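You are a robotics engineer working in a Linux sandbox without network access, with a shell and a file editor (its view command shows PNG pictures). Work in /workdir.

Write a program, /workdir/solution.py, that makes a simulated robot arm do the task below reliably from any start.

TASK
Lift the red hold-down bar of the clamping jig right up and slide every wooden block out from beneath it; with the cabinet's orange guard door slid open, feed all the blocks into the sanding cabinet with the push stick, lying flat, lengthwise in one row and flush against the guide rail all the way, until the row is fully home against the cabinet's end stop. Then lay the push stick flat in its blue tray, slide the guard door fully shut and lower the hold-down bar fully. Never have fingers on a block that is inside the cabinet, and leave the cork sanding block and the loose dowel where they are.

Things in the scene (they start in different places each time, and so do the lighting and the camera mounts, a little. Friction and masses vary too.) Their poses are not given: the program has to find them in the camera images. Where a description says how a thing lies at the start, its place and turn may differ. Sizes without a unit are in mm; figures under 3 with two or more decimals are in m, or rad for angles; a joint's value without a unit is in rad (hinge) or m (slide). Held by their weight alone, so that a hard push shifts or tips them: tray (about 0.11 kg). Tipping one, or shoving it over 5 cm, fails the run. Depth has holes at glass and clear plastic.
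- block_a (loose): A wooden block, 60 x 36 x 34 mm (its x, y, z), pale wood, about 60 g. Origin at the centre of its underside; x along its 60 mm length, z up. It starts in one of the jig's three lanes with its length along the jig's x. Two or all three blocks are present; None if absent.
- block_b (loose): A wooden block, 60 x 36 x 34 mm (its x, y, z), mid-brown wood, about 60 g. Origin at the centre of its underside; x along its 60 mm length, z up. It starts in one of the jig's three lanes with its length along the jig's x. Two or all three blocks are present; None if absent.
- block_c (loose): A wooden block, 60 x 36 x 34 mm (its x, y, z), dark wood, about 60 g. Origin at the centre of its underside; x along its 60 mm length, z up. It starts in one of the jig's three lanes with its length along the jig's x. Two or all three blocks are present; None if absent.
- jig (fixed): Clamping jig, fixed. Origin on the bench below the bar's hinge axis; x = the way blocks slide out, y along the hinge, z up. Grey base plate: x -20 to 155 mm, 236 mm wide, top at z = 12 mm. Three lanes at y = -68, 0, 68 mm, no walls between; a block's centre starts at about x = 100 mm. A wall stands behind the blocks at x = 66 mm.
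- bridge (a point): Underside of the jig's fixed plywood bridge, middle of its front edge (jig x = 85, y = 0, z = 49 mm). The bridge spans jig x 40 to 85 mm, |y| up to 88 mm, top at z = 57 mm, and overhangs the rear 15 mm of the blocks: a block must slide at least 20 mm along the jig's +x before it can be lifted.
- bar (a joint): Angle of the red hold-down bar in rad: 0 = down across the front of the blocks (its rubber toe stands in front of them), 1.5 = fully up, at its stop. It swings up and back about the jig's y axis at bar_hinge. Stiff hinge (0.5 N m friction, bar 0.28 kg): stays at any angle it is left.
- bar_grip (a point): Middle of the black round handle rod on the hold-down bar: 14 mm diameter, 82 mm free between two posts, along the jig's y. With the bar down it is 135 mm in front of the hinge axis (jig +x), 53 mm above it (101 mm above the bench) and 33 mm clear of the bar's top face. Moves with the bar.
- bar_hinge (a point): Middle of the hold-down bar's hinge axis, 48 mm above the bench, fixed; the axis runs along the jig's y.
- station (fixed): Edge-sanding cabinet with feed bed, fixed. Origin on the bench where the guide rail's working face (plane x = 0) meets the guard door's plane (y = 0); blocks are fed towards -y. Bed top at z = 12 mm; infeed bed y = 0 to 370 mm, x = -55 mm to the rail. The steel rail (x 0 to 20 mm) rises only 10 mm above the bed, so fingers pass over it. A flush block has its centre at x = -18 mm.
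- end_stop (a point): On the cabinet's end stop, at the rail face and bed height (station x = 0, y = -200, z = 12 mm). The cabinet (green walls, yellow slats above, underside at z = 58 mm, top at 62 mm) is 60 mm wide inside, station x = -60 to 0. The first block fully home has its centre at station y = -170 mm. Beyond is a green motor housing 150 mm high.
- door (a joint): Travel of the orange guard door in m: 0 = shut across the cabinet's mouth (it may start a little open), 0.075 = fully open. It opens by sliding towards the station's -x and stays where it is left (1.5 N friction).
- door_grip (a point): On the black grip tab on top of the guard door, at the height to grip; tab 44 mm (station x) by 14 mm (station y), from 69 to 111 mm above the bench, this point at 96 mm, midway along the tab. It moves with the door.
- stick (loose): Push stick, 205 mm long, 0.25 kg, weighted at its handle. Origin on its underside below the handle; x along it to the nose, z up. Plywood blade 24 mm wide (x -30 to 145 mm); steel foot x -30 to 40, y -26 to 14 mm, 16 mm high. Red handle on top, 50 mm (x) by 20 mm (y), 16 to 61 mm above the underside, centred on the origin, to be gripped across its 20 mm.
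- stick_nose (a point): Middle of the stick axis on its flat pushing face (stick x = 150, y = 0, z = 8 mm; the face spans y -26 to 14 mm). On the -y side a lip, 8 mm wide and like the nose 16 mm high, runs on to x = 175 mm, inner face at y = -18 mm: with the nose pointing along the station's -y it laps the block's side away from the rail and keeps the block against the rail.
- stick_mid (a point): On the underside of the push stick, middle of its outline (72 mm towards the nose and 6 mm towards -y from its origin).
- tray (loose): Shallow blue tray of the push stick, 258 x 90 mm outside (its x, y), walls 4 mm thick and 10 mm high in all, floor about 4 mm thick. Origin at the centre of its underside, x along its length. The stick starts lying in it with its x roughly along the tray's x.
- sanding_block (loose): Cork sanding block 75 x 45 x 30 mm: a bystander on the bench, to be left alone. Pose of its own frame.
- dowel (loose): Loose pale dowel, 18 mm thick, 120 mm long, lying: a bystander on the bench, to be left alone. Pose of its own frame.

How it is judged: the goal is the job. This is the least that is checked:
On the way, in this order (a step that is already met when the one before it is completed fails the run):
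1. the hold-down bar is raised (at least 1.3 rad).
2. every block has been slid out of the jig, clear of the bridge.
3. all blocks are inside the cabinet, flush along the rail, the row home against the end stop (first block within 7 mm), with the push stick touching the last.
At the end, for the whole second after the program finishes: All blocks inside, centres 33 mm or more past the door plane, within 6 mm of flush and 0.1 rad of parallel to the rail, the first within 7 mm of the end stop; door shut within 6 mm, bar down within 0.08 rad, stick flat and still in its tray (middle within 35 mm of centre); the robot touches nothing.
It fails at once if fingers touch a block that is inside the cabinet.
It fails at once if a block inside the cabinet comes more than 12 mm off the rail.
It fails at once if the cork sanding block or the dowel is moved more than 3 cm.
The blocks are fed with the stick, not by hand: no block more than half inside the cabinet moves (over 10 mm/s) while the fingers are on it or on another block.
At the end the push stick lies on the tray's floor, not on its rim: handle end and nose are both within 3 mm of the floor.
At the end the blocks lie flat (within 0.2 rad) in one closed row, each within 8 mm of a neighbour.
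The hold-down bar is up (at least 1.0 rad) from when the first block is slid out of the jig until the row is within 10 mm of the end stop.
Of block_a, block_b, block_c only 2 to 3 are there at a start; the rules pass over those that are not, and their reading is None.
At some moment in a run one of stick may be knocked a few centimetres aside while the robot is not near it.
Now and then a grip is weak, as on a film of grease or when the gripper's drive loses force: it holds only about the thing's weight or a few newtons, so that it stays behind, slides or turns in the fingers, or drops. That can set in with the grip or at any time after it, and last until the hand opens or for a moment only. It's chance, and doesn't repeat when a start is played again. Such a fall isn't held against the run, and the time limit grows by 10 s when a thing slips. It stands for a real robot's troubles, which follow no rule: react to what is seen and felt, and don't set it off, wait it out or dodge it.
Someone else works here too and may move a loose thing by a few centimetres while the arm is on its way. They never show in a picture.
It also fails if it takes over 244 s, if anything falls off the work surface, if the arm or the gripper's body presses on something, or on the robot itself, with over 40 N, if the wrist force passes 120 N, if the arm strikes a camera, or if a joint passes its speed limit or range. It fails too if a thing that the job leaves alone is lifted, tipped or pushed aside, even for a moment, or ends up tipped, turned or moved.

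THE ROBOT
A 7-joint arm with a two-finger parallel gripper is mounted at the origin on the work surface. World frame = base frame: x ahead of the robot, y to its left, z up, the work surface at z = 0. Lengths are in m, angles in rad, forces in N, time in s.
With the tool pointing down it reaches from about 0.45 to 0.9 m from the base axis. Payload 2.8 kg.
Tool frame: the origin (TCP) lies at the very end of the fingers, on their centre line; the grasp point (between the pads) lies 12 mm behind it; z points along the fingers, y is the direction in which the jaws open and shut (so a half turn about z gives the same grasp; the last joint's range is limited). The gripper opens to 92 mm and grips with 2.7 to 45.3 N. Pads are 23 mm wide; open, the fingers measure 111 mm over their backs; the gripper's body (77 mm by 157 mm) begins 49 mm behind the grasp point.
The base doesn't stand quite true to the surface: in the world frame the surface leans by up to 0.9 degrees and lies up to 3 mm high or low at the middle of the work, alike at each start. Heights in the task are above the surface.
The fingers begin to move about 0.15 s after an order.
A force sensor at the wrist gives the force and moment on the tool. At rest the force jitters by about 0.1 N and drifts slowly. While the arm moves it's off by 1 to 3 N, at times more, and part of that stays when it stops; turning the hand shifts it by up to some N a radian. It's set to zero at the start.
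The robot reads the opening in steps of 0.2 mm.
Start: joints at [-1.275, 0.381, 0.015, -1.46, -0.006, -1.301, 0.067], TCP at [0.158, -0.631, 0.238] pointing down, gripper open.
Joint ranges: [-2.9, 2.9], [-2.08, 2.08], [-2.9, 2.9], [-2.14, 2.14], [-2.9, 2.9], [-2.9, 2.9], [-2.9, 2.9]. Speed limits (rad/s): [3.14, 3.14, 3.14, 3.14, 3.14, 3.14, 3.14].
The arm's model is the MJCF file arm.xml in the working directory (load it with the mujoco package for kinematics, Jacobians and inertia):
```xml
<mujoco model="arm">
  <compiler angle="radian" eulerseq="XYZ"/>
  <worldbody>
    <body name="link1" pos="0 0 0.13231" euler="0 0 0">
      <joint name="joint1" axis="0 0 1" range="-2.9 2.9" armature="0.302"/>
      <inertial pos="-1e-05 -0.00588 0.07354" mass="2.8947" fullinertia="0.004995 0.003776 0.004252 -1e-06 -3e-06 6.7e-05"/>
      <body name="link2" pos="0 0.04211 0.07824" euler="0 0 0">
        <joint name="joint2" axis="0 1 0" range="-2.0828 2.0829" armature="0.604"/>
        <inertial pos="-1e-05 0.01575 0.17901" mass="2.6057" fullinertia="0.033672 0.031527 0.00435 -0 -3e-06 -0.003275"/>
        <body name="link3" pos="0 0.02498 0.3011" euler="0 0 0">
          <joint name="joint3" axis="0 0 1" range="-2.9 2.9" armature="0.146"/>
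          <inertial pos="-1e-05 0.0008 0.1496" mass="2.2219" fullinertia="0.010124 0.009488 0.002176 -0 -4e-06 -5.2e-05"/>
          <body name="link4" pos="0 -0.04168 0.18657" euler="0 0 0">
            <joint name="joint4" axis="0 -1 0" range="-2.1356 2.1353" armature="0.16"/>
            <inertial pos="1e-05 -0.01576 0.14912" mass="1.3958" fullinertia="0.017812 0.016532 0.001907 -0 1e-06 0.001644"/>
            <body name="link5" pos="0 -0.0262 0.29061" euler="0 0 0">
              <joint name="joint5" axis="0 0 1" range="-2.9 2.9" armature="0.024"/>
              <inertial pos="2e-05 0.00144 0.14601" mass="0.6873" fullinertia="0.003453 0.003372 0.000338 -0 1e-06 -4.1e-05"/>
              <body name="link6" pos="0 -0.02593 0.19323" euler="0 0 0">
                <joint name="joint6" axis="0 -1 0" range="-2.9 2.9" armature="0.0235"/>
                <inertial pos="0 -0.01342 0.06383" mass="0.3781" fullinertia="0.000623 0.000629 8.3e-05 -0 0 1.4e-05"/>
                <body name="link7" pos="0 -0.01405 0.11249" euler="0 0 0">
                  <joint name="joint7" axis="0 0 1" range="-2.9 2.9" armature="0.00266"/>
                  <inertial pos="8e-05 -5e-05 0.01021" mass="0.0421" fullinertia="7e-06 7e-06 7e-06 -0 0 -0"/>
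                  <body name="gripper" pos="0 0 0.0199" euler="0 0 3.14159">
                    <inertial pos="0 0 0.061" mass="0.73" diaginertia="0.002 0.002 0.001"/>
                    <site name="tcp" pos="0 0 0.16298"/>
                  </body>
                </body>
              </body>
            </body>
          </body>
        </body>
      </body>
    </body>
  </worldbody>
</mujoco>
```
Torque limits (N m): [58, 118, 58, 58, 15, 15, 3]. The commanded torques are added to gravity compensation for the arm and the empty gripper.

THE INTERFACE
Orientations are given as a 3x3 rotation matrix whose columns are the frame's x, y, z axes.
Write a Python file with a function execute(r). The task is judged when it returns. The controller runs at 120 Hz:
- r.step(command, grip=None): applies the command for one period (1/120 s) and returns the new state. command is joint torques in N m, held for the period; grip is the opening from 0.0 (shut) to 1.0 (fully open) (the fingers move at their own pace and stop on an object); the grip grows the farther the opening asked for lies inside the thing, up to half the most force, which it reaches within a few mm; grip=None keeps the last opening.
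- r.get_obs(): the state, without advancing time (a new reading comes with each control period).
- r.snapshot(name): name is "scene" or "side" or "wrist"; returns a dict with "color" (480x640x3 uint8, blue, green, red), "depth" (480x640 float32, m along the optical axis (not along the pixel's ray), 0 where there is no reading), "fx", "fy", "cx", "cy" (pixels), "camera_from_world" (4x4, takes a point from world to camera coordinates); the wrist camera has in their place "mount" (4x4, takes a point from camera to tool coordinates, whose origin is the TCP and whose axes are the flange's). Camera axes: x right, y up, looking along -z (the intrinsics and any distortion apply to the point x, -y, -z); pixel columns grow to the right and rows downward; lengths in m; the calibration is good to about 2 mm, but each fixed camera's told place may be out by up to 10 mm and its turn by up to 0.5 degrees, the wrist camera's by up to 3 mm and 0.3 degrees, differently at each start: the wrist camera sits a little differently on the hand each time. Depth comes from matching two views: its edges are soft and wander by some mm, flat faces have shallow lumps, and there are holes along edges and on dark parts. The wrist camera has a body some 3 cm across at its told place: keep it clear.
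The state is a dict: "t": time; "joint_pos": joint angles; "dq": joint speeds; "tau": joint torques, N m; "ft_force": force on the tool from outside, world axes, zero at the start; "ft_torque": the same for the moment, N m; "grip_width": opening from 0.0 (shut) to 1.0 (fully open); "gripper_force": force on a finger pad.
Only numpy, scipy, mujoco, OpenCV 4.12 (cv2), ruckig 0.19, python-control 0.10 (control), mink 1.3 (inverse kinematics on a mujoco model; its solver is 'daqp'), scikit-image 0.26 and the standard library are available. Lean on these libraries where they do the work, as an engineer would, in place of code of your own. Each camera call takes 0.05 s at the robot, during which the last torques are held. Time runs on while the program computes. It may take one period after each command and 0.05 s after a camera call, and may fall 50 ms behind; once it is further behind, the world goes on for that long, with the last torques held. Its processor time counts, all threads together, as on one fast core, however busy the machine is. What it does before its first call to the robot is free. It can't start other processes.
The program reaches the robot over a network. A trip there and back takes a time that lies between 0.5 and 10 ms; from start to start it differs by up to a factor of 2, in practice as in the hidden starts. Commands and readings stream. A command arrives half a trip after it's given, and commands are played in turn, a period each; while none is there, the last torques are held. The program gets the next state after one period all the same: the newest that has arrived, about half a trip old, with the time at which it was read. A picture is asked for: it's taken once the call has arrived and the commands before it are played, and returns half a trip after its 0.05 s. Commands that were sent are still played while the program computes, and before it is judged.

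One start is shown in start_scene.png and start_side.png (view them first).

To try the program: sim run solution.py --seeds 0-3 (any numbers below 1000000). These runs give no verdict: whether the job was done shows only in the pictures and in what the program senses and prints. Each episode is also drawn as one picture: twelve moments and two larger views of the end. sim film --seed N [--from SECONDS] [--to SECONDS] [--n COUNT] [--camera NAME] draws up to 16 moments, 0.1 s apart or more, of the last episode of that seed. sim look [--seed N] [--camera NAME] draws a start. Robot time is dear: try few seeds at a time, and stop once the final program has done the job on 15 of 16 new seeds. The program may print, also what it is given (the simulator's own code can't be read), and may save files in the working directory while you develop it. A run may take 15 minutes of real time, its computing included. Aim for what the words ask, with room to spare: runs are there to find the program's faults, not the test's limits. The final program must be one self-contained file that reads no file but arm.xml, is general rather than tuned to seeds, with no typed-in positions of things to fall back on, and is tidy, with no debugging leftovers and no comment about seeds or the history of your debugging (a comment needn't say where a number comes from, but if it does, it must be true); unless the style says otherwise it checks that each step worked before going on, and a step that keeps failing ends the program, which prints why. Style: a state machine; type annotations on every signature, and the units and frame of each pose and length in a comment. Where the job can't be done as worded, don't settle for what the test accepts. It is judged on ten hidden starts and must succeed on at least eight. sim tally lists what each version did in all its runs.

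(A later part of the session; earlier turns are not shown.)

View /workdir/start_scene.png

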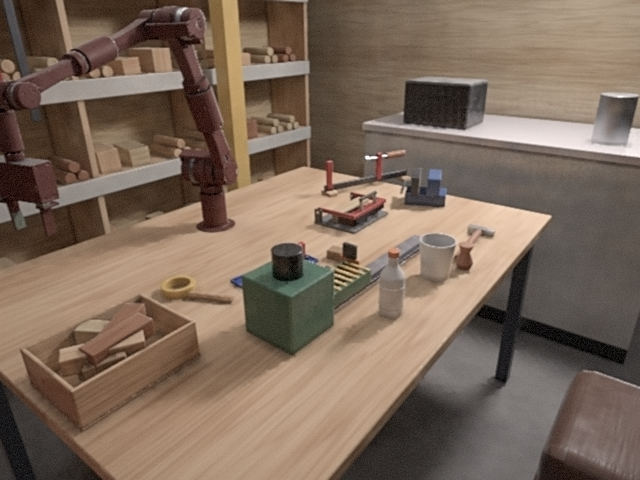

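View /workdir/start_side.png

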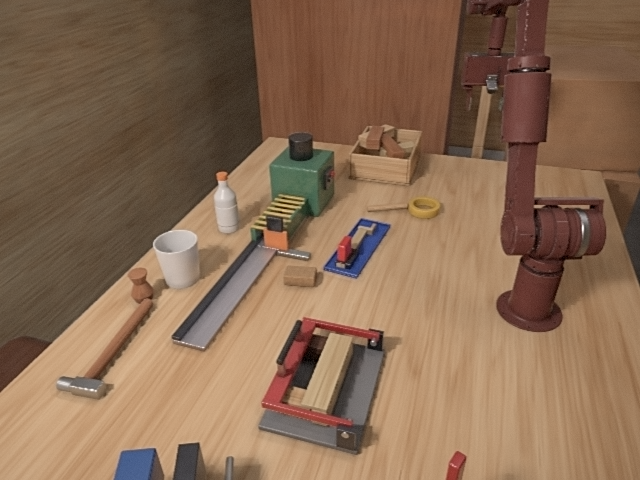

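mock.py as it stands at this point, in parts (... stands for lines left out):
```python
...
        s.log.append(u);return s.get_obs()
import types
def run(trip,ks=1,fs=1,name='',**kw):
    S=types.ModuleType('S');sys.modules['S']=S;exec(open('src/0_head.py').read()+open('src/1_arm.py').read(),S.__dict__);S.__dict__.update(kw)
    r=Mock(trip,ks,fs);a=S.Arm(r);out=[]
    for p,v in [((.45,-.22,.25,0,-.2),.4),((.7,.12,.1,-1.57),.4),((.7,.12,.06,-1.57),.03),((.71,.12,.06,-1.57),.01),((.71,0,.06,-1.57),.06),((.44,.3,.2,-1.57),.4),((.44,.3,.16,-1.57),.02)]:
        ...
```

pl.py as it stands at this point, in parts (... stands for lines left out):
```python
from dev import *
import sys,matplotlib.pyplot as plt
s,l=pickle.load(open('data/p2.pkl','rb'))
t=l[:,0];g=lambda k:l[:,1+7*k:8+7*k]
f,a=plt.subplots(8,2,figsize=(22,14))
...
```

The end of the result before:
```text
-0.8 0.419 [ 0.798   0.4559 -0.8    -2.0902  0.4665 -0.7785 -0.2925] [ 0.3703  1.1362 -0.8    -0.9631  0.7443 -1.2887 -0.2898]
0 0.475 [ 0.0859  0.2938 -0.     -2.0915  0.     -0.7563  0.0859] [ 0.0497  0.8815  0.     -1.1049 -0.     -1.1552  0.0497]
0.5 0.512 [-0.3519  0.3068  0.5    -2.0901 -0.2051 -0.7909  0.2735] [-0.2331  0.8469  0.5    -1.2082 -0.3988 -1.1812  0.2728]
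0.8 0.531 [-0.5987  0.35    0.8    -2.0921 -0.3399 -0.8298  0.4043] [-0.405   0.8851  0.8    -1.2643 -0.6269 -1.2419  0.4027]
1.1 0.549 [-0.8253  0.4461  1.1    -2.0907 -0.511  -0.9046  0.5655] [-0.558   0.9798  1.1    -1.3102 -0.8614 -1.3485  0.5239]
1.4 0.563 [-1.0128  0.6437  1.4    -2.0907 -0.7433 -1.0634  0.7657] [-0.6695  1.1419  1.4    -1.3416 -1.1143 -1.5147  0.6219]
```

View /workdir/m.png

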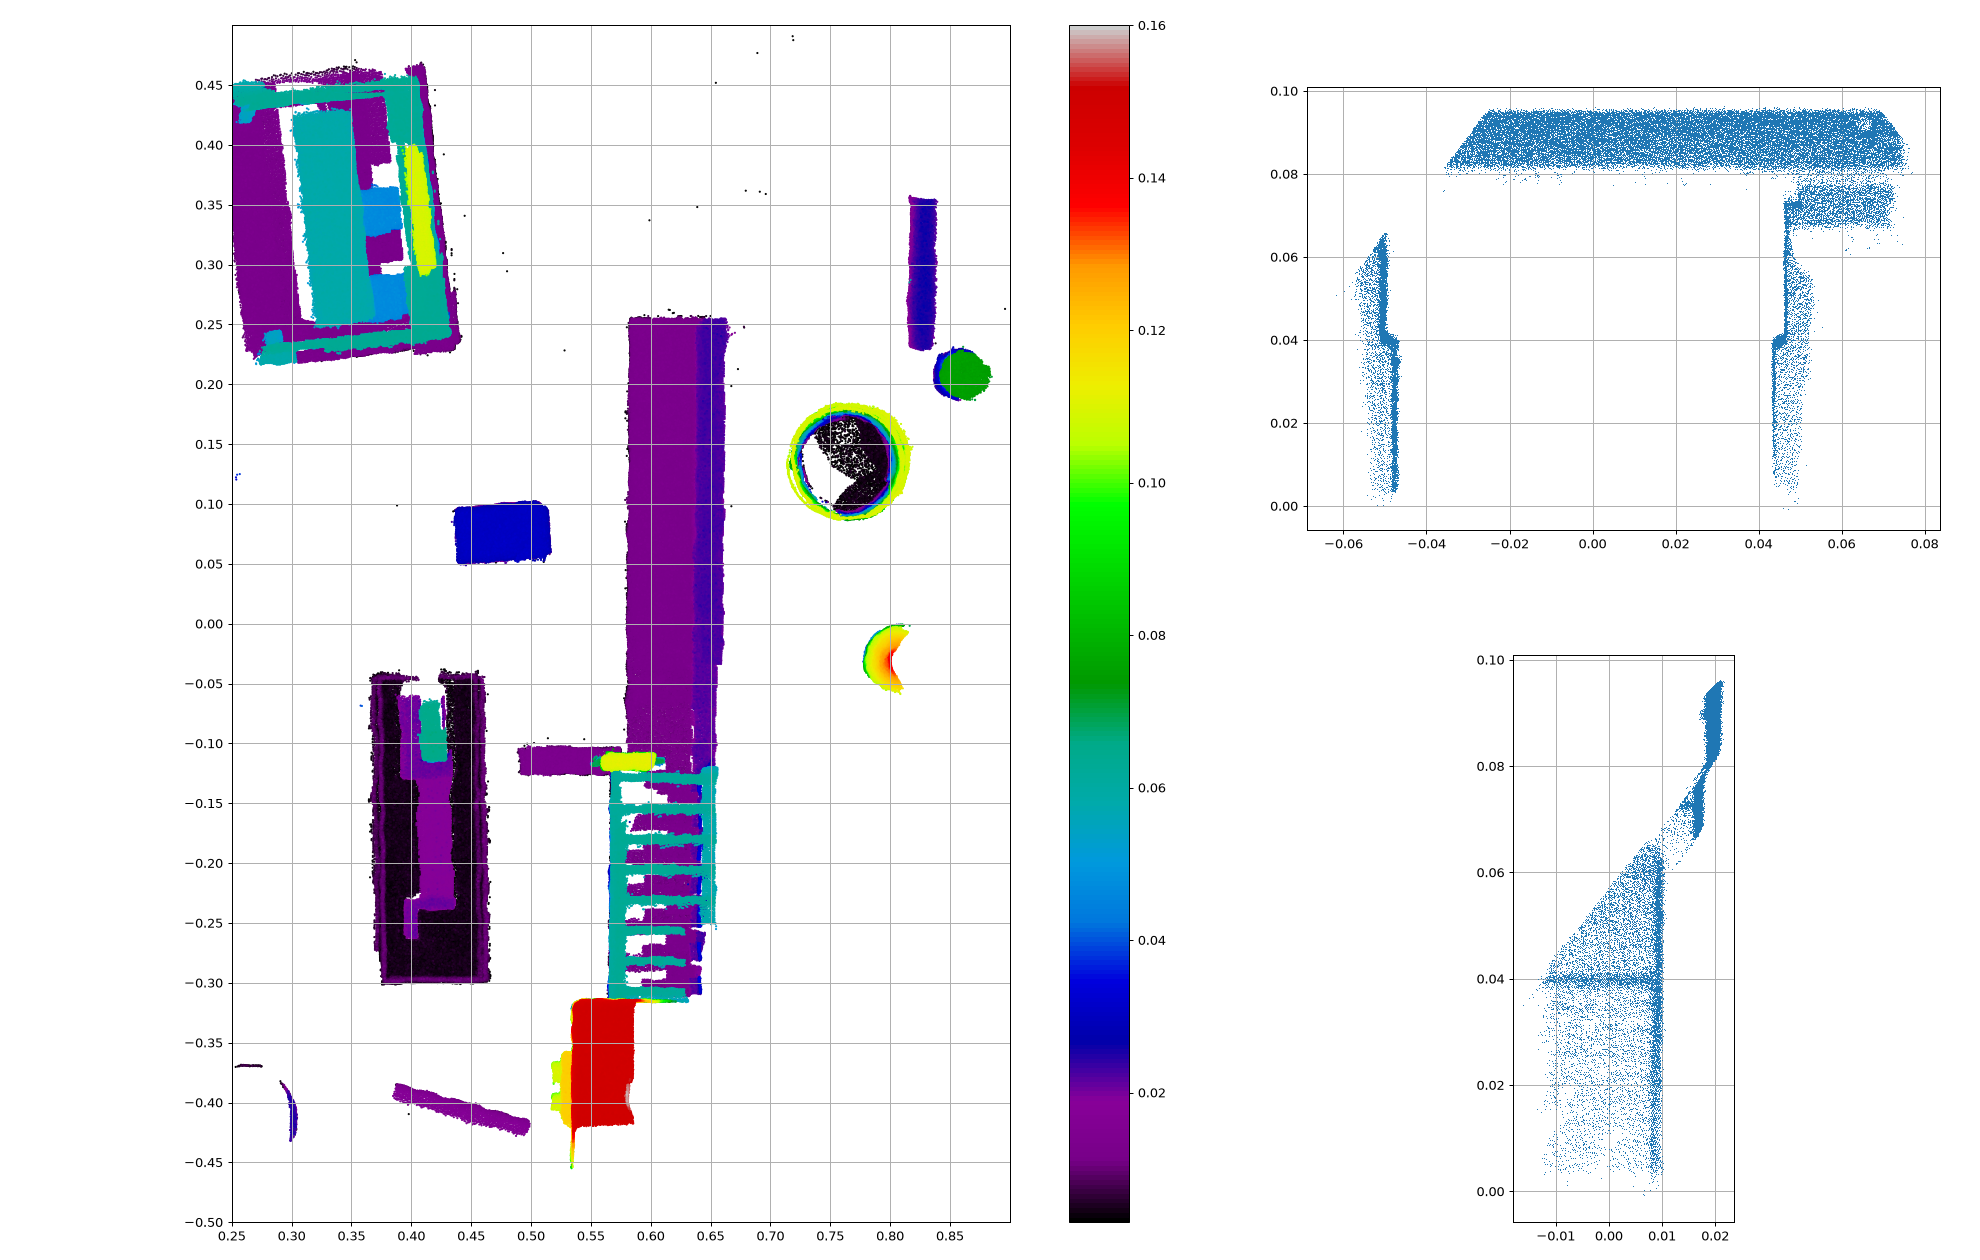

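```bash
cd /workdir; python - <<'E'
s=open('src/1_arm.py').read()
a=s.index("class Kinematics"); b=s.index("class Arm")
s=s[:a]+'''class Kinematics:
    """Inverse kinematics. The elbow swings aside to let the hand come nearer the base."""

    def __init__(self, model: mujoco.MjModel, angles: Array) -> None:
        self.config = mink.Configuration(model, angles)
        self.reach = mink.FrameTask("tcp", "site", position_cost=1.0, orientation_cost=0.2)
        self.elbow = mink.PostureTask(model, cost=0.01 * np.array([1, 0, 1, 0, 0, 0, 0]), gain=0.2)
        self.limits = [mink.ConfigurationLimit(model, gain=0.3, min_distance_from_limits=JOINT_MARGIN),
                       mink.VelocityLimit(model, {model.joint(i).name: JOINT_SPEED for i in range(7)})]
        self.age = 0.0      # s; the swing fades in from the start posture

    def advance(self, tool: Pose) -> Array:
        """One period's step towards a tool pose (world); returns the joint angles (rad)."""
        self.age += DT
        wrist = apply(tool, -WRIST_LENGTH * Z) - SHOULDER_HEIGHT * Z    # m, world axes, from the shoulder
        swing = (0.85 - 0.55 * np.tanh((np.linalg.norm(wrist) - 0.52) / 0.16)) * np.tanh(self.age ** 2)
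        self.elbow.gain = 0.2 * np.tanh(self.age ** 2)
        self.elbow.set_target(np.array([np.arctan2(wrist[1], wrist[0]) + swing, 0, -swing, 0, 0, 0, 0]))
        self.reach.set_target(mink.SE3.from_matrix(tool))
        speeds = mink.solve_ik(self.config, [self.reach, self.elbow], DT, "daqp",
                               damping=1e-6, limits=self.limits)
        self.config.integrate_inplace(speeds, DT)
        return self.config.q


'''+s[b:]
s=s.replace("        self.ik = Kinematics(self.model)\n","").replace("        self.ik.config.update(self.angles)\n","        self.ik = Kinematics(self.model, self.angles)\n        self.bench = np.eye(4)                              # pose of the bench frame (world)\n")
s=s.replace("JOINT_MARGIN = 0.03 ","JOINT_SPEED = 2.4               # rad/s, the most that is asked of a joint\nSHOULDER_HEIGHT = 0.2106        # m, world z\nWRIST_LENGTH = 0.2954           # m, tool z, from the wrist's centre to the TCP\nJOINT_MARGIN = 0.03 ")
a=s.index("class Arm");h,s=s[:a],s[a:]
h=h.replace("-> tool pose (world)","-> tool pose (bench)")
s=s.replace("tool pose (world)","tool pose (bench)").replace("self.ik.advance(tool)","self.ik.advance(self.bench @ tool)")
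s=s.replace('''reshape(3, 3)
        return frame
''','''reshape(3, 3)
        return inverse(self.bench) @ frame

    def set_bench(self, bench: Pose) -> None:
        """Adopt a new bench frame, given in the present one."""
        self.bench, self.target = self.bench @ bench, inverse(bench) @ self.target
''')
s=s.replace('''    def follow(''','''    def rest(self) -> None:
        """Leave the arm to its joint friction, so that it stands still while the program computes."""
        self.send(np.zeros(7))
        self.integral[:] = 0

    def relax(self) -> None:
        """Stop pressing: bring the reference to where the tool is."""
        self.move(shifted(self.target, self.tool()[:3, 3] - self.target[:3, 3]))

    def grip(self, opening: float) -> float:
        """Order an opening (m), wait for the fingers to stand, and return their opening (m)."""
        self.opening = opening
        self.hold(0.22)
        for _ in range(20):
            before = self.width
            self.hold(0.07)
            if abs(self.width - before) < 0.0003:
                break
        return self.width

    def follow(''')
s=s.replace('''        for t in np.arange(DT, profile.duration + DT, DT):
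            self.servo(path(profile.at_time(min(t, profile.duration))[0][0]))
            if stop is not None and stop():
                return True
        return False
''','''        clock, pace, stopped = 0.0, 1.0, False
        while clock < profile.duration and pace > 0:
            clock = min(clock + pace * DT, profile.duration)
            self.servo(path(profile.at_time(clock)[0][0]))
            stopped = stopped or (stop is not None and bool(stop()))
            pace -= stopped * BRAKING * DT / speed
        return stopped
''').replace("speed: float = 0.4,","speed: float = 0.35,")
h=h.replace("JOINT_SPEED = 2.4 ","BRAKING = 2.5                   # m/s^2, when a move is cut short\nJOINT_SPEED = 2.4 ")
a=s.index("def wrist_heading")
s=s[:a]+'''def wrist_twist(tool: Pose) -> float:
    """Roughly how far (rad) a tool pose (bench) takes the last joint from the middle of its range."""
    return wrap(yaw_of(tool) - float(np.arctan2(tool[1, 3], tool[0, 3])) + 0.3)


def wrist_heading(tool: Pose) -> float:
    """Yaw (rad, bench) of a tool pose, counted so that the last joint stays in its range."""
    return float(np.arctan2(tool[1, 3], tool[0, 3])) - 0.3 + wrist_twist(tool)


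'''
open('src/1_arm.py','w').write(h+s)
s=open('src/0_head.py').read()
s=s.replace('''to the world
frame, unless its comment names another frame. The things' own frames are those
of the task; the bench frame is the world frame leant and raised onto the surface.''','''to the bench
frame, unless its comment names another frame. The bench frame is the world frame
leant and raised onto the work surface; the things' own frames are those of the task.''')
s=s.replace("from scipy.interpolate import PchipInterpolator\n","").replace("from scipy.spatial.transform import Rotation\n","").replace("import least_squares","import differential_evolution").replace("Callable, Sequence","Callable, Iterator, Sequence")
open('src/0_head.py','w').write(s)
E
cat > src/2_models.py <<'E'
# ---------------------------------------------------------------- shapes of the things

@dataclass(frozen=True)
class Face:
    """A level rectangular top face (m, its thing's frame) that stands above a lower level."""
    x0: float
    x1: float
    y0: float
    y1: float
    top: float
    below: float = 0.0      # the level next to its free edges
    free: str = "xXyY"      # edges that drop to that level: x = at x0, X = at x1, and so on

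    def corners(self, grow: float = 0.0) -> Array:
        """Corners (m, thing's frame) of the face, grown all round by grow (m)."""
        x0, x1, y0, y1 = self.x0 - grow, self.x1 + grow, self.y0 - grow, self.y1 + grow
        return np.array([[x0, y0, self.top], [x1, y0, self.top], [x1, y1, self.top], [x0, y1, self.top]])

    def grid(self, pitch: float, inset: float = 0.0) -> Array:
        """Points (m, thing's frame) over the face, at most pitch (m) apart, inset (m) from its edges."""
        xs, ys = (np.linspace(a + inset, b - inset, int((b - a - 2 * inset) / pitch) + 2)
                  for a, b in ((self.x0, self.x1), (self.y0, self.y1)))
        return np.array([[x, y, self.top] for x in xs for y in ys])

    def edges(self) -> Iterator[tuple[Array, Array]]:
        """For each free edge, points along it (m) and its outward normal (thing's frame)."""
        corners = self.corners()
        for i, (name, normal) in enumerate(zip("yXYx", (-Y, X, Y, -X))):
            if name in self.free:
                span = corners[(i + 1) % 4] - corners[i]
                length = float(np.linalg.norm(span))
                yield corners[i] + np.outer(np.arange(0.003, length - 0.002, 0.002) / length, span), normal


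DECK = 0.012                # m, bench z of the jig's plate and of the feed bed

BLOCK_LENGTH, BLOCK_WIDTH, BLOCK_HEIGHT = 0.060, 0.036, 0.034       # m, block x, y, z
BLOCK = [Face(-0.030, 0.030, -0.018, 0.018, BLOCK_HEIGHT, 0.010)]

BRIDGE = Face(0.040, 0.085, -0.088, 0.088, 0.057, 0.030, "xyY")
JIG = [BRIDGE,
       Face(-0.020, 0.040, -0.090, 0.090, DECK, 0.0, "x"),          # plate behind the bridge
       Face(0.085, 0.155, -0.118, 0.118, DECK, 0.0, "XyY")]         # plate before it
CROSSBAR = Face(0.118, 0.146, -0.108, 0.108, 0.061, DECK, "X")      # of the lowered bar, jig frame
HINGE = np.array([0.0, 0.0, 0.048])     # m, jig frame
ROD = np.array([0.135, 0.0, 0.053])     # m, jig axes, from the hinge with the bar down
ROD_DIAMETER = 0.014                    # m
BAR_UP = 1.5                            # rad

STATION = [Face(-0.055, 0.0, 0.020, 0.370, DECK, 0.0, "xY"),        # bed
           Face(0.0, 0.020, 0.020, 0.370, 0.022, DECK, "x"),        # rail, working side
           Face(0.0, 0.020, 0.020, 0.370, 0.022, 0.0, "XY")]        # rail, far side and end
CABINET = Face(-0.070, 0.018, -0.200, -0.005, 0.062, 0.0, "")
HOUSING = Face(-0.095, 0.045, -0.350, -0.210, 0.150, 0.062, "Y")
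END_STOP = -0.200           # m, station y
FLUSH = -BLOCK_WIDTH / 2    # m, station x of a flush block's centre
TAB = Face(-0.022, 0.022, -0.007, 0.007, 0.111, 0.069)              # station axes, about its middle
TAB_SHUT = -0.030           # m, station x of the tab's middle with the door shut
DOOR_TRAVEL = 0.075         # m, towards the station's -x

HANDLE = Face(-0.025, 0.025, -0.010, 0.010, 0.061, 0.035)
STICK = [HANDLE,
         Face(0.044, 0.138, -0.012, 0.012, 0.012, 0.0, "yY"),       # blade
         Face(-0.030, 0.040, -0.026, -0.012, 0.016, 0.0, "xXy"),    # foot beside the handle
         Face(0.140, 0.150, -0.016, 0.014, 0.016, 0.0, "XY"),       # nose
         Face(0.140, 0.175, -0.026, -0.018, 0.016, 0.0, "y")]       # lip
STICK_OUTLINE = Face(-0.030, 0.175, -0.026, 0.014, 0.0)
NOSE = np.array([0.150, 0.0, 0.008])        # m, stick frame
STICK_MID = np.array([0.072, -0.006, 0.0])  # m, stick frame
TRAY = Face(-0.129, 0.129, -0.045, 0.045, 0.007)    # outline at about half the walls' height
TRAY_FLOOR = 0.004                          # m, bench z

BODY_HEIGHT = 0.061         # m, from the TCP back to the gripper's body


def hand_outline(opening: float) -> list[Face]:
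    """Undersides of the hand at an opening (m), in a z-up frame at the TCP, x towards the camera."""
    half = opening / 2
    return [Face(-0.012, 0.012, half, half + 0.010, 0.0), Face(-0.012, 0.012, -half - 0.010, -half, 0.0),
            Face(-0.039, 0.039, -0.079, 0.079, BODY_HEIGHT), Face(0.040, 0.090, -0.005, 0.045, 0.120)]


def rod_at(angle: float) -> Array:
    """Middle of the bar's handle rod (m, jig frame) at a bar angle (rad)."""
    return HINGE + apply(turn(-angle * Y), ROD)


E
cat > src/3_vision.py <<'E'
# ---------------------------------------------------------------- seeing

def robust_solve(design: Array, values: Array, scale: float, ridge: Array | float = 1e-9) -> Array:
    """Linear least squares that ignores residuals well beyond scale (the values' unit)."""
    weights = np.ones(len(values))
    for width in scale * np.array([8, 4, 2, 1, 1, 1]):
        weighted = design.T * weights
        solution = np.linalg.solve(weighted @ design + ridge * np.eye(design.shape[1]), weighted @ values)
        weights = 1 / (1 + ((design @ solution - values) / width) ** 2) ** 2
    return solution


def fit_plane(points: Array, scale: float) -> Pose:
    """The frame, next to the points' own, whose plane z = 0 fits them to about scale (m)."""
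    slope_x, slope_y, height = robust_solve(np.c_[points[:, :2], np.ones(len(points))], points[:, 2], scale)
    return pose(z=height) @ turn(np.arctan([slope_y, -slope_x, 0.0]))


class View:
    """One picture as coloured points in the bench frame."""

    def __init__(self, shot: dict[str, Any], camera: Pose) -> None:
        self.focal = np.array([shot["fx"], shot["fy"]])     # px
        self.centre = np.array([shot["cx"], shot["cy"]])    # px
        self.hsv = cv2.cvtColor(cv2.blur(shot["color"], (3, 3)), cv2.COLOR_BGR2HSV)
        gap, nearest = ndimage.distance_transform_edt(shot["depth"] <= 0, return_indices=True)
        self.depth = cv2.medianBlur(shot["depth"][tuple(nearest)], 3)       # m, optical axis
        self.smooth = cv2.morphologyEx(self.depth, cv2.MORPH_GRADIENT, np.ones((3, 3))) < 0.025 * self.depth
        self.depth[gap > 4] = np.nan
        rows, columns = np.indices(self.depth.shape)
        rays = np.dstack([(columns - self.centre[0]) / self.focal[0], (self.centre[1] - rows) / self.focal[1],
                          -np.ones(self.depth.shape)])
        self.camera = np.eye(4)
        self.points = (rays * self.depth[..., None]).astype(np.float32)     # m, bench; NaN if unknown
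        self.shift(camera)

    def shift(self, change: Pose) -> None:
        """Move the camera and its points by a rigid change (bench)."""
        self.camera = change @ self.camera
        self.points = cv2.transform(self.points, change[:3])

    def hide_hand(self, tool: Pose, opening: float) -> None:
        """Blank out the gripper, given its pose (bench) and opening (m)."""
        x, y, z = cv2.split(cv2.transform(self.points, inverse(tool)[:3]))
        fingers = (abs(x) < 0.017) & (abs(abs(y) - opening / 2 - 0.008) < 0.007) & (z < 0.005)
        body = (abs(x) < 0.045) & (abs(y) < 0.09) & (z < 0.012 - BODY_HEIGHT)
        self.points[cv2.dilate((fingers | body).astype(np.uint8), np.ones((13, 13))) > 0] = np.nan

    def surface(self, scale: float) -> Pose:
        """The frame (bench) of the work surface as seen here; scale is the depth noise (m)."""
        points = self.points[::6, ::6].reshape(-1, 3).astype(float)
        return fit_plane(points[abs(points[:, 2]) < 0.015 + 3 * scale], scale)

    def sample(self, image: Array, places: Array) -> Array:
        """A float image's values where a 2-D array of places (m, bench) appears; NaN outside it."""
        local = apply(inverse(self.camera), places)
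        pixels = local[..., :2] * [1, -1] / np.maximum(-local[..., 2:], 1e-3) * self.focal + self.centre
        return cv2.remap(image, pixels.astype(np.float32), None, cv2.INTER_LINEAR, borderValue=(np.nan,) * 4)

    def coloured(self, hue: float, spread: float) -> Array:
        """Mask of the strongly coloured pixels near a hue (OpenCV's 0 to 180)."""
        return (abs(wrap(self.hsv[..., 0] - float(hue), 180.0)) < spread) & (self.hsv[..., 1] > 80)

    def patches(self, mask: Array) -> Iterator[Array]:
        """Points (m, bench) of each connected, roughly level patch within a mask."""
        points = cv2.GaussianBlur(self.points, (5, 5), 1.5)
        normals = np.cross(cv2.Sobel(points, -1, 1, 0), cv2.Sobel(points, -1, 0, 1))
        level = abs(normals[..., 2]) > 0.7 * np.linalg.norm(normals, axis=2)
        solid = cv2.morphologyEx((mask & level).astype(np.uint8), cv2.MORPH_OPEN, np.ones((5, 5)))
        count, labels, stats, _ = cv2.connectedComponentsWithStats(solid)
        for label in range(1, count):
            if stats[label, cv2.CC_STAT_AREA] > 250:
                yield self.points[labels == label].astype(float)


def bounding_frame(points: Array) -> tuple[Pose, float, float]:
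    """Frame (bench) in the middle of a flat patch with x along it, and its length and width (m)."""
    plane = pose(*points.mean(axis=0))
    plane = plane @ fit_plane(apply(inverse(plane), points), 0.002)
    middle, (length, width), degrees = cv2.minAreaRect(apply(inverse(plane), points)[:, :2].astype(np.float32))
    yaw = np.radians(degrees) + (np.pi / 2 if width > length else 0)
    return plane @ pose(*middle, yaw=yaw), max(length, width), min(length, width)


Evidence = Callable[[Array], Array]     # places (m, bench) -> +1 face seen, -1 none there, 0 hidden


def search(evidence: Evidence, faces: Sequence[Face], around: Pose, radius: float, cell: float,
           yaws: Array) -> tuple[Pose, float]:
    """Best level pose (bench) of a thing within radius (m) of a frame, on a grid of cell (m)
    and yaws (rad, from that frame), with its score, which is 1 at best."""
    half = int(max(np.linalg.norm(face.corners(0.015)[:, :2], axis=1).max() for face in faces) / cell) + 1
    steps = int(radius / cell)
    axis = np.arange(-steps - half, steps + half + 1) * cell
    xs, ys = np.meshgrid(axis, axis)
    maps = {top: evidence(apply(around, np.dstack([xs, ys, np.full_like(xs, top)]))).astype(np.float32)
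            for top in {face.top for face in faces}}
    xs, ys = (a[steps:-steps, steps:-steps] for a in (xs, ys))
    stencils = dict.fromkeys(maps, np.zeros(xs.shape, np.float32))
    for face in faces:
        inside = (xs > face.x0) & (xs < face.x1) & (ys > face.y0) & (ys < face.y1)
        x0, x1, y0, y1 = (0.015 * (name in face.free) for name in "xXyY")
        rim = (xs > face.x0 - x0) & (xs < face.x1 + x1) & (ys > face.y0 - y0) & (ys < face.y1 + y1) & ~inside
        weights = 0.65 * inside / inside.sum() - 0.35 * rim / max(rim.sum(), 1)
        stencils[face.top] = stencils[face.top] + weights.astype(np.float32) / len(faces)
    best, best_score = around, -np.inf
    for yaw in yaws:
        spin = cv2.getRotationMatrix2D((half, half), -np.degrees(yaw), 1.0)
        scores = sum(cv2.matchTemplate(maps[top], cv2.warpAffine(stencil, spin, stencil.shape), cv2.TM_CCORR)
                     for top, stencil in stencils.items())
        _, score, _, (column, row) = cv2.minMaxLoc(scores)
        if score > best_score:
            best, best_score = around @ pose((column - steps) * cell, (row - steps) * cell, yaw=yaw), score
    return best, best_score


def shape_evidence(view: View, tolerance: float) -> Evidence:
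    """Whether the depth shows a surface within tolerance (m) of each place's height."""
    def evidence(places: Array) -> Array:
        excess = view.sample(view.points, places)[..., 2] - places[..., 2]
        return 1.0 * (abs(excess) < tolerance) - (excess < -tolerance)
    return evidence


def tray_evidence(view: View, ceiling: float) -> Evidence:
    """Whether each place is blue; whatever is seen above ceiling (m, bench z) only hides it."""
    image = ((2.0 * view.coloured(114, 14) - 1) * (view.points[..., 2] < ceiling)).astype(np.float32)
    return lambda places: np.nan_to_num(view.sample(image, places))


def search_bench(name: str, evidence: Evidence, faces: Sequence[Face]) -> Pose:
    """Rough pose (bench) of a thing that may be anywhere ahead of the arm."""
    rough, _ = search(evidence, faces, pose(x=0.5), 0.65, 0.010, np.radians(np.arange(0, 360, 5)))
    found, score = search(evidence, faces, rough, 0.03, 0.004, np.radians(np.arange(-6, 7, 1.5)))
    if score < 0.2:
        raise StepFailed(f"the {name} is not to be seen")
    return found


def trace_edges(view: View, frame: Pose, faces: Sequence[Face], reach: float) -> tuple[Array, Array, Array]:
    """Look for a thing's edges within reach (m) of where its pose (bench) puts them. Returns
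    edge points (m) and normals (thing's frame), and how far outward (m) each was seen."""
    to_thing = inverse(frame)
    eye = apply(to_thing, view.camera[:3, 3])
    pitch, lead = 0.0005, 7     # m between samples; samples from an edge in to its plain top
    offsets = np.arange(-reach - lead * pitch, reach, pitch)
    found = []
    for face in faces:
        halfway = (face.top + face.below) / 2
        for points, normal in face.edges():
            if (eye - points[0]) @ normal > 0:      # the wall below this edge is in sight
                points[:, 2] = halfway
            places = apply(frame, points[:, None] + offsets[:, None] * normal)
            heights = apply(to_thing, view.sample(view.points, places))[..., 2] - halfway
            inner, outer = heights[:, lead:-1], heights[:, lead + 1:]
            on_top = abs(heights[:, :-lead - 1] - (face.top - halfway)) < 0.7 * (face.top - halfway)
            drops = (inner > 0) & (outer <= 0) & on_top
            rows = np.flatnonzero(drops.any(axis=1))
            at = np.where(drops, abs(offsets[lead:-1]), np.inf).argmin(axis=1)[rows]
            seen = offsets[lead + at] + pitch * inner[rows, at] / (inner[rows, at] - outer[rows, at])
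            found.append((points[rows], np.tile(normal, (len(rows), 1)), seen))
    return tuple(np.concatenate(part) for part in zip(*found))


def edge_design(points: Array, normals: Array) -> Array:
    """How far edge points move outward (m) per shift in x, y (m) and turn (rad) of their frame."""
    return np.c_[normals[:, :2], np.cross(points, normals)[:, 2]]


def fit_outline(view: View, frame: Pose, faces: Sequence[Face], reach: float) -> Pose:
    """Slide and turn a pose (bench) in its own plane onto the edges seen within reach (m)."""
    points, normals, seen = trace_edges(view, frame, faces, reach)
    x, y, yaw = robust_solve(edge_design(points, normals), seen, 0.003, np.array([0.05, 0.05, 1e-4]))
    return frame @ pose(x, y, yaw=yaw)


def fit_loose(view: View, frame: Pose, faces: Sequence[Face]) -> tuple[Pose, float]:
    """Refine the pose (bench) of a thing that may be tilted. Also returns the share of its
    visible top that is where that pose says."""
    tops = np.vstack([face.grid(0.004, inset=0.004) for face in faces])
    share = 0.0
    for reach in (0.014, 0.008, 0.004, 0.003):
        frame = fit_outline(view, frame, faces, reach)
        seen = apply(inverse(frame), view.sample(view.points, apply(frame, tops)[None])[0]) - tops * Z
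        near = abs(seen[:, 2]) < reach
        if near.sum() < 20:
            return frame, 0.0
        share = near.sum() / (seen[:, 2] < reach).sum()
        frame = frame @ fit_plane(seen[near], 0.002)
    return frame, float(share)


def tilt_of(frame: Pose) -> float:
    """Angle (rad) between a frame's z and its parent's."""
    return float(np.arccos(np.clip(frame[2, 2], -1, 1)))


def level_views(views: Sequence[View]) -> tuple[Pose, Pose]:
    """From wrist views at different headings, tell the surface's lean from the camera's. Corrects the
    views; returns the new bench frame (old bench) and the camera's correction (camera frame)."""
    normals = np.concatenate([view.surface(0.0015)[:2, 2] for view in views])
    design = np.vstack([np.c_[np.eye(2), np.cross(Z, view.camera[:3, :2].T)[:, :2].T] for view in views])
    *_, about_x, about_y = np.linalg.lstsq(design, normals)[0]
    correction = turn(np.array([about_x, about_y, 0.0]))
    for view in views:
        view.shift(view.camera @ correction @ inverse(view.camera))
    points = np.vstack([view.points[::8, ::8].reshape(-1, 3) for view in views]).astype(float)
    bench = fit_plane(points[abs(points[:, 2]) < 0.02], 0.0015)
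    for view in views:
        view.shift(inverse(bench))
    return bench, correction


def register(views: Sequence[View], frames: Sequence[Pose],
             shapes: Sequence[Sequence[Face]]) -> tuple[list[Pose], Pose]:
    """Fit fixed things' poses (bench) together with the wrist camera's sideways place and roll.
    Corrects the views; returns the poses and the camera's correction (camera frame)."""
    total = np.eye(4)
    for reach in (0.022, 0.012, 0.006, 0.004):
        designs, values = [], []
        for view, (i, frame) in itertools.product(views, enumerate(frames)):
            points, normals, seen = trace_edges(view, frame, shapes[i], reach)
            overhead = inverse(pose(*view.camera[:3, 3], yaw_of(view.camera))) @ frame
            design = np.zeros((len(seen), 3 * len(frames) + 3))
            design[:, 3 * i:3 * i + 3] = edge_design(points, normals)
            design[:, -3:] = -edge_design(apply(overhead, points), normals @ overhead[:3, :3].T)
            designs.append(design)
            values.append(seen)
        design = np.vstack(designs)
        if (abs(design) > 0.5).sum(axis=0).reshape(-1, 3)[:, :2].min() < 10:
            raise StepFailed("too little of the jig's or the station's outline is in sight")
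        *steps, (x, y, roll) = robust_solve(design, np.concatenate(values), reach / 2, 1e-3).reshape(-1, 3)
        frames = [frame @ pose(dx, dy, yaw=yaw) for frame, (dx, dy, yaw) in zip(frames, steps)]
        upright = inverse(views[0].camera) @ pose(*views[0].camera[:3, 3], yaw_of(views[0].camera))
        correction = upright @ pose(x, y, yaw=roll) @ inverse(upright)
        total = total @ correction
        for view in views:
            view.shift(view.camera @ correction @ inverse(view.camera))
    return list(frames), total


def find_blocks(view: View, jig: Pose) -> list[Pose]:
    """Poses (bench) of the blocks that lie in the open or in the jig."""
    heights = view.points[..., 2]
    blocks = []
    for patch in view.patches((heights > 0.027) & (heights < 0.0535)):
        top, length, width = bounding_frame(patch)
        in_jig = inverse(jig) @ top
        if not 0.022 < width < 0.039 or top[2, 3] < BLOCK_HEIGHT - 0.002:
            continue
        rear = apply(inverse(jig), patch)[:, 0].min()
        if abs(rear - BRIDGE.x1) < 0.008 and abs(in_jig[1, 3]) < BRIDGE.y1 and length < 0.052:
            top = top @ pose(yaw=wrap(yaw_of(in_jig), np.pi / 2) - yaw_of(in_jig))
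            top = top @ pose(x=apply(inverse(top), patch)[:, 0].max() + 0.002 - BLOCK_LENGTH / 2)
        elif length < 0.045:
            continue
        count = max(1, round(length / BLOCK_LENGTH))    # blocks that touch make one patch
        for along in (np.arange(count) - (count - 1) / 2) * (length + 0.006) / count:
            block, share = fit_loose(view, top @ pose(along, 0, -BLOCK_HEIGHT), BLOCK)
            if share > 0.8:
                blocks.append(block)
    return blocks


def find_stick(view: View) -> Pose | None:
    """Pose (bench) of the push stick, from its red handle and the blade that runs on from it."""
    best, best_share = None, 0.75
    for patch in view.patches(view.coloured(0, 7) & (view.points[..., 2] > 0.04)):
        top, length, width = bounding_frame(patch)
        if 0.025 < length < 0.058 and 0.008 < width < 0.026:
            for yaw, pitch in itertools.product((0, np.pi), (0, -0.08, 0.08)):
                guess = top @ pose(yaw=yaw) @ turn(pitch * Y) @ pose(z=-HANDLE.top)
                stick, share = fit_loose(view, guess, STICK)
                if share > best_share and len(trace_edges(view, stick, STICK[1:2], 0.003)[2]) > 20:
                    best, best_share = stick, share
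    return best


def find_tray(view: View, guess: Pose) -> Pose:
    """Pose (bench) of the tray, which lies within some centimetres of a guess (bench)."""
    evidence = tray_evidence(view, 0.0115)
    rough, _ = search(evidence, [TRAY], guess, 0.08, 0.004, np.radians(np.arange(-30, 31, 3)))
    tray, score = search(evidence, [TRAY], rough, 0.008, 0.001, np.radians(np.arange(-3, 3.1, 0.5)))
    if score < 0.15:
        raise StepFailed("the tray is not to be seen")
    return tray


def find_bar_angle(view: View, jig: Pose) -> float:
    """The bar's angle (rad): the one that puts its rod and crossbar on the most points."""
    points = apply(inverse(jig), view.points[::2, ::2].reshape(-1, 3)) - HINGE     # m, jig axes
    radius = np.hypot(points[:, 0], points[:, 2])
    points = points[(abs(points[:, 1]) < 0.035) & (abs(radius - 0.137) < 0.022) & (points[:, 2] > 0.004)]
    angles = np.arange(-0.1, BAR_UP + 0.1, 0.004)
    lowered = (points[:, 0] + 1j * points[:, 2]) * np.exp(-1j * angles[:, None])    # m, x + iz
    to_rod = abs(abs(lowered - complex(ROD[0], ROD[2])) - ROD_DIAMETER / 2)
    to_crossbar = abs(np.maximum(lowered.imag - (CROSSBAR.top - HINGE[2]), lowered.real - CROSSBAR.x1))
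    on_rod = np.exp(-(to_rod / 0.002) ** 2).sum(axis=1)
    scores = on_rod * (np.exp(-(to_crossbar / 0.003) ** 2) * (lowered.imag > -0.005)).sum(axis=1)
    ahead = (np.angle(lowered) > np.arctan2(ROD[2], ROD[0]) + 0.1).sum(axis=1)      # the rod leads
    best = int(np.argmax(scores / (1 + ahead / 20)))
    if on_rod[best] < 25:
        raise StepFailed("the bar's handle is not to be seen")
    return float(angles[best])


def find_tab(view: View, station: Pose) -> Array:
    """Middle of the door's grip tab (m, station x and y)."""
    points = apply(inverse(station), view.points[abs(view.points[..., 2] - TAB.top) < 0.004])
    points = points[(abs(points[:, 0] - TAB_SHUT + DOOR_TRAVEL / 2) < 0.07) & (abs(points[:, 1]) < 0.025)]
    if len(points) < 150:
        raise StepFailed("the door's tab is not to be seen")
    tab = station @ pose(*np.percentile(points[:, :2], [2, 98], axis=0).mean(axis=0))
    return (inverse(station) @ fit_outline(view, tab, [TAB], 0.005))[:2, 3]


E
cat > t1.py <<'E'
import os;os.system('cat src/[0-3]_*.py > lib.py')
from lib import *
from dev import *
import time
def draw(im,v,fr,faces,c=(0,255,0)):
    for f in faces:
        l=apply(inverse(v.camera)@fr,f.corners());p=l[:,:2]*[1,-1]/np.maximum(-l[:,2:],.01)*v.focal+v.centre
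        cv2.polylines(im,[(p*16).astype(np.int32)],True,c,1,cv2.LINE_AA,4)
P=lambda f:np.r_[f[:3,3],yaw_of(f),tilt_of(f)]
if __name__=='__main__':
  for z in (.03,.17,.26):
    k=Kinematics(m,np.array([0,.381,0,-1.46,0,-1.3,0]))
    for i in range(400): q=k.advance(hand(.8,0,z))
    Q=[]
    for r in np.arange(.8,.25,-.001):
        q=k.advance(hand(r,0,z));Q.append(q)
        if np.abs(fk(q)-hand(r,0,z)).max()>.002: break
    print(z,r,q,np.abs(np.diff(Q,axis=0))[:-15].max(0)*1000)
  S,l=pickle.load(open('data/p2.pkl','rb'))
  t=time.process_time()
  def T(n):
    global t;print(n,round(time.process_time()-t,3));t=time.process_time()
  v=View(S[0],inverse(S[0]['camera_from_world']));v.shift(inverse(v.surface(.004)));T('view')
  jig=search_bench('j',shape_evidence(v,.008),JIG+[CROSSBAR]);T(P(jig))
  st=search_bench('s',shape_evidence(v,.008),STATION+[HOUSING]);T(P(st))
  tr=search_bench('t',tray_evidence(v,.025),[TRAY]);T(P(tr))
  V=[]
  for s in S[1:]:
    w=View(s,fk(s['q'])@s['mount']);w.hide_hand(fk(s['q']),.092 if s is not S[-1] else 0);V.append(w)
  T('views');b,c=level_views(V);T((b,c))
  (jig2,st2),c=register(V,[jig,st],[JIG,STATION]);T((P(jig2),P(st2),c))
  import dataclasses
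  for fr,sh in((jig2,JIG+[dataclasses.replace(CROSSBAR,free='xXyY',below=.046)]),(st2,STATION+[dataclasses.replace(HOUSING,free='xY'),dataclasses.replace(CABINET,free='xX')])):
    for f in sh:
      for e in f.free:
        r=[trace_edges(w,fr,[dataclasses.replace(f,free=e)],.008)[2] for w in V];print(f.top,e,[round(np.median(x)*1e3,1).item() if len(x)>5 else None for x in r])
  T('');ims=[]
  for w,s in zip(V,S[1:]):
    im=s['color'].copy();draw(im,w,jig2,JIG);draw(im,w,st2,STATION)
    for b in find_blocks(w,jig2): draw(im,w,b,BLOCK,(255,0,255));print('blk',P(inverse(jig2)@b))
    k=find_stick(w)
    if k is not None:
        draw(im,w,k,STICK);print('stick',P(k),[np.nanmedian(w.sample(w.points,apply(k,f.grid(.003,.004))[None])[...,2]) for f in STICK]);x=find_tray(w,tr);draw(im,w,x,[TRAY]);print(P(x))
    for f,a in((find_bar_angle,jig2),(find_tab,st2)):
        try: print(f.__name__,f(w,a))
        except StepFailed as e: pass
    ims.append(im);T('--')
  cv2.imwrite('m.png',np.vstack([np.hstack(ims[i:i+3]) for i in (0,3,6)]))
E
OMP_NUM_THREADS=1 python t1.py
```

View /workdir/m.png

```text
0.03 0.3829999999999997 [ 1.0883  0.9035 -1.3053 -2.1053  1.055  -1.058  -0.7855] [2.995  1.9967 3.4302 3.7014 2.7577 1.6836 2.3279]
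0.17 0.36099999999999965 [ 1.2343 -0.0807 -0.9897 -2.1037 -0.0752 -1.0854  0.2814] [3.9437 5.2118 2.6372 3.949  4.8753 1.6415 5.8298]
0.26 0.3019999999999996 [ 1.2107 -0.4982 -0.6901 -2.1042 -0.3098 -1.4432  0.6247] [3.5702 4.681  1.764  4.3261 2.9263 2.292  4.6689]
view 0.11
[0.2703 0.336  0.     0.0873 0.    ] 0.261
[ 0.634 -0.098  0.     0.     0.   ] 0.357
[ 0.414  -0.174   0.      1.5708  0.    ] 0.089
views 0.717
(array([[ 0.9999,  0.    ,  0.0113,  0.    ],
       [ 0.    ,  1.    , -0.0017,  0.    ],
       [-0.0113,  0.0017,  0.9999,  0.0056],
       [ 0.    ,  0.    ,  0.    ,  1.    ]]), array([[ 1.    , -0.    , -0.0016,  0.    ],
       [-0.    ,  1.    , -0.0018,  0.    ],
       [ 0.0016,  0.0018,  1.    ,  0.    ],
       [ 0.    ,  0.    ,  0.    ,  1.    ]])) 0.05
(array([0.2725, 0.3323, 0.    , 0.1053, 0.    ]), array([ 0.6382, -0.1183,  0.    , -0.0085,  0.    ]), array([[ 1.    ,  0.0025,  0.0002,  0.0018],
       [-0.0025,  1.    ,  0.    ,  0.0024],
       [-0.0002, -0.    ,  1.    ,  0.0002],
       [ 0.    ,  0.    ,  0.    ,  1.    ]])) 0.675
0.057 x [None, None, None, None, None, -0.4, None, -0.4, -0.3]
0.057 y [None, None, None, None, None, -0.6, 0.2, -1.0, -0.6]
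0.057 Y [None, None, None, None, None, -0.6, None, -0.4, -0.4]
0.012 x [None, None, None, None, None, -0.7, None, -0.8, -0.6]
0.012 X [None, None, None, -1.0, -0.6, -0.7, -0.5, -0.8, None]
0.012 y [None, None, None, -0.4, -0.3, -0.5, -0.7, None, -0.9]
0.012 Y [None, None, None, None, None, -1.8, -1.5, None, -0.5]
0.061 x [None, None, None, 0.1, None, -0.9, -0.7, -0.5, -0.5]
0.061 X [None, None, None, None, None, 1.3, 1.5, 1.2, 0.7]
0.061 y [None, None, None, 0.7, None, 0.1, None, 0.8, -0.4]
0.061 Y [None, None, None, None, None, 1.8, None, None, None]
0.012 x [-0.2, 0.4, 0.1, 0.1, -0.1, -0.2, -0.0, 0.2, -0.1]
0.012 Y [None, None, -0.1, 0.2, 0.3, -0.5, 0.0, 0.2, 0.1]
0.022 x [-0.6, None, -0.1, 0.0, 0.1, None, None, -0.4, -0.4]
0.022 X [None, None, 0.0, -0.3, -0.3, None, None, -0.0, None]
0.022 Y [None, None, -0.7, -1.0, -0.6, None, None, -0.1, 1.1]
0.15 x [4.4, None, None, None, None, None, None, None, None]
0.15 Y [None, None, None, None, None, None, None, None, None]
0.062 x [-2.0, None, -1.4, None, None, None, None, None, None]
0.062 X [None, None, 1.9, None, None, None, None, None, None]
 0.224
stick [ 0.4196 -0.0914  0.0042 -1.557   0.0459] [np.float32(0.06444061), np.float32(0.01761642), np.float32(0.019881273), np.float32(0.019920485), np.float32(0.01956559)]
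[ 0.416  -0.172   0.      1.5708  0.    ]
find_tab [-0.0553 -0.    ]
-- 0.505
-- 0.075
find_tab [-0.0544  0.0005]
-- 0.078
-- 0.096
-- 0.072
blk [ 0.0817 -0.0706  0.0173 -0.019   0.3072]
blk [ 0.0779 -0.001   0.0171  0.0519  0.3362]
find_bar_angle 8.326672684688674e-17
-- 0.465
find_bar_angle 8.326672684688674e-17
-- 0.173
find_bar_angle 8.326672684688674e-17
-- 0.178
find_bar_angle 0.004000000000000087
-- 0.315
```

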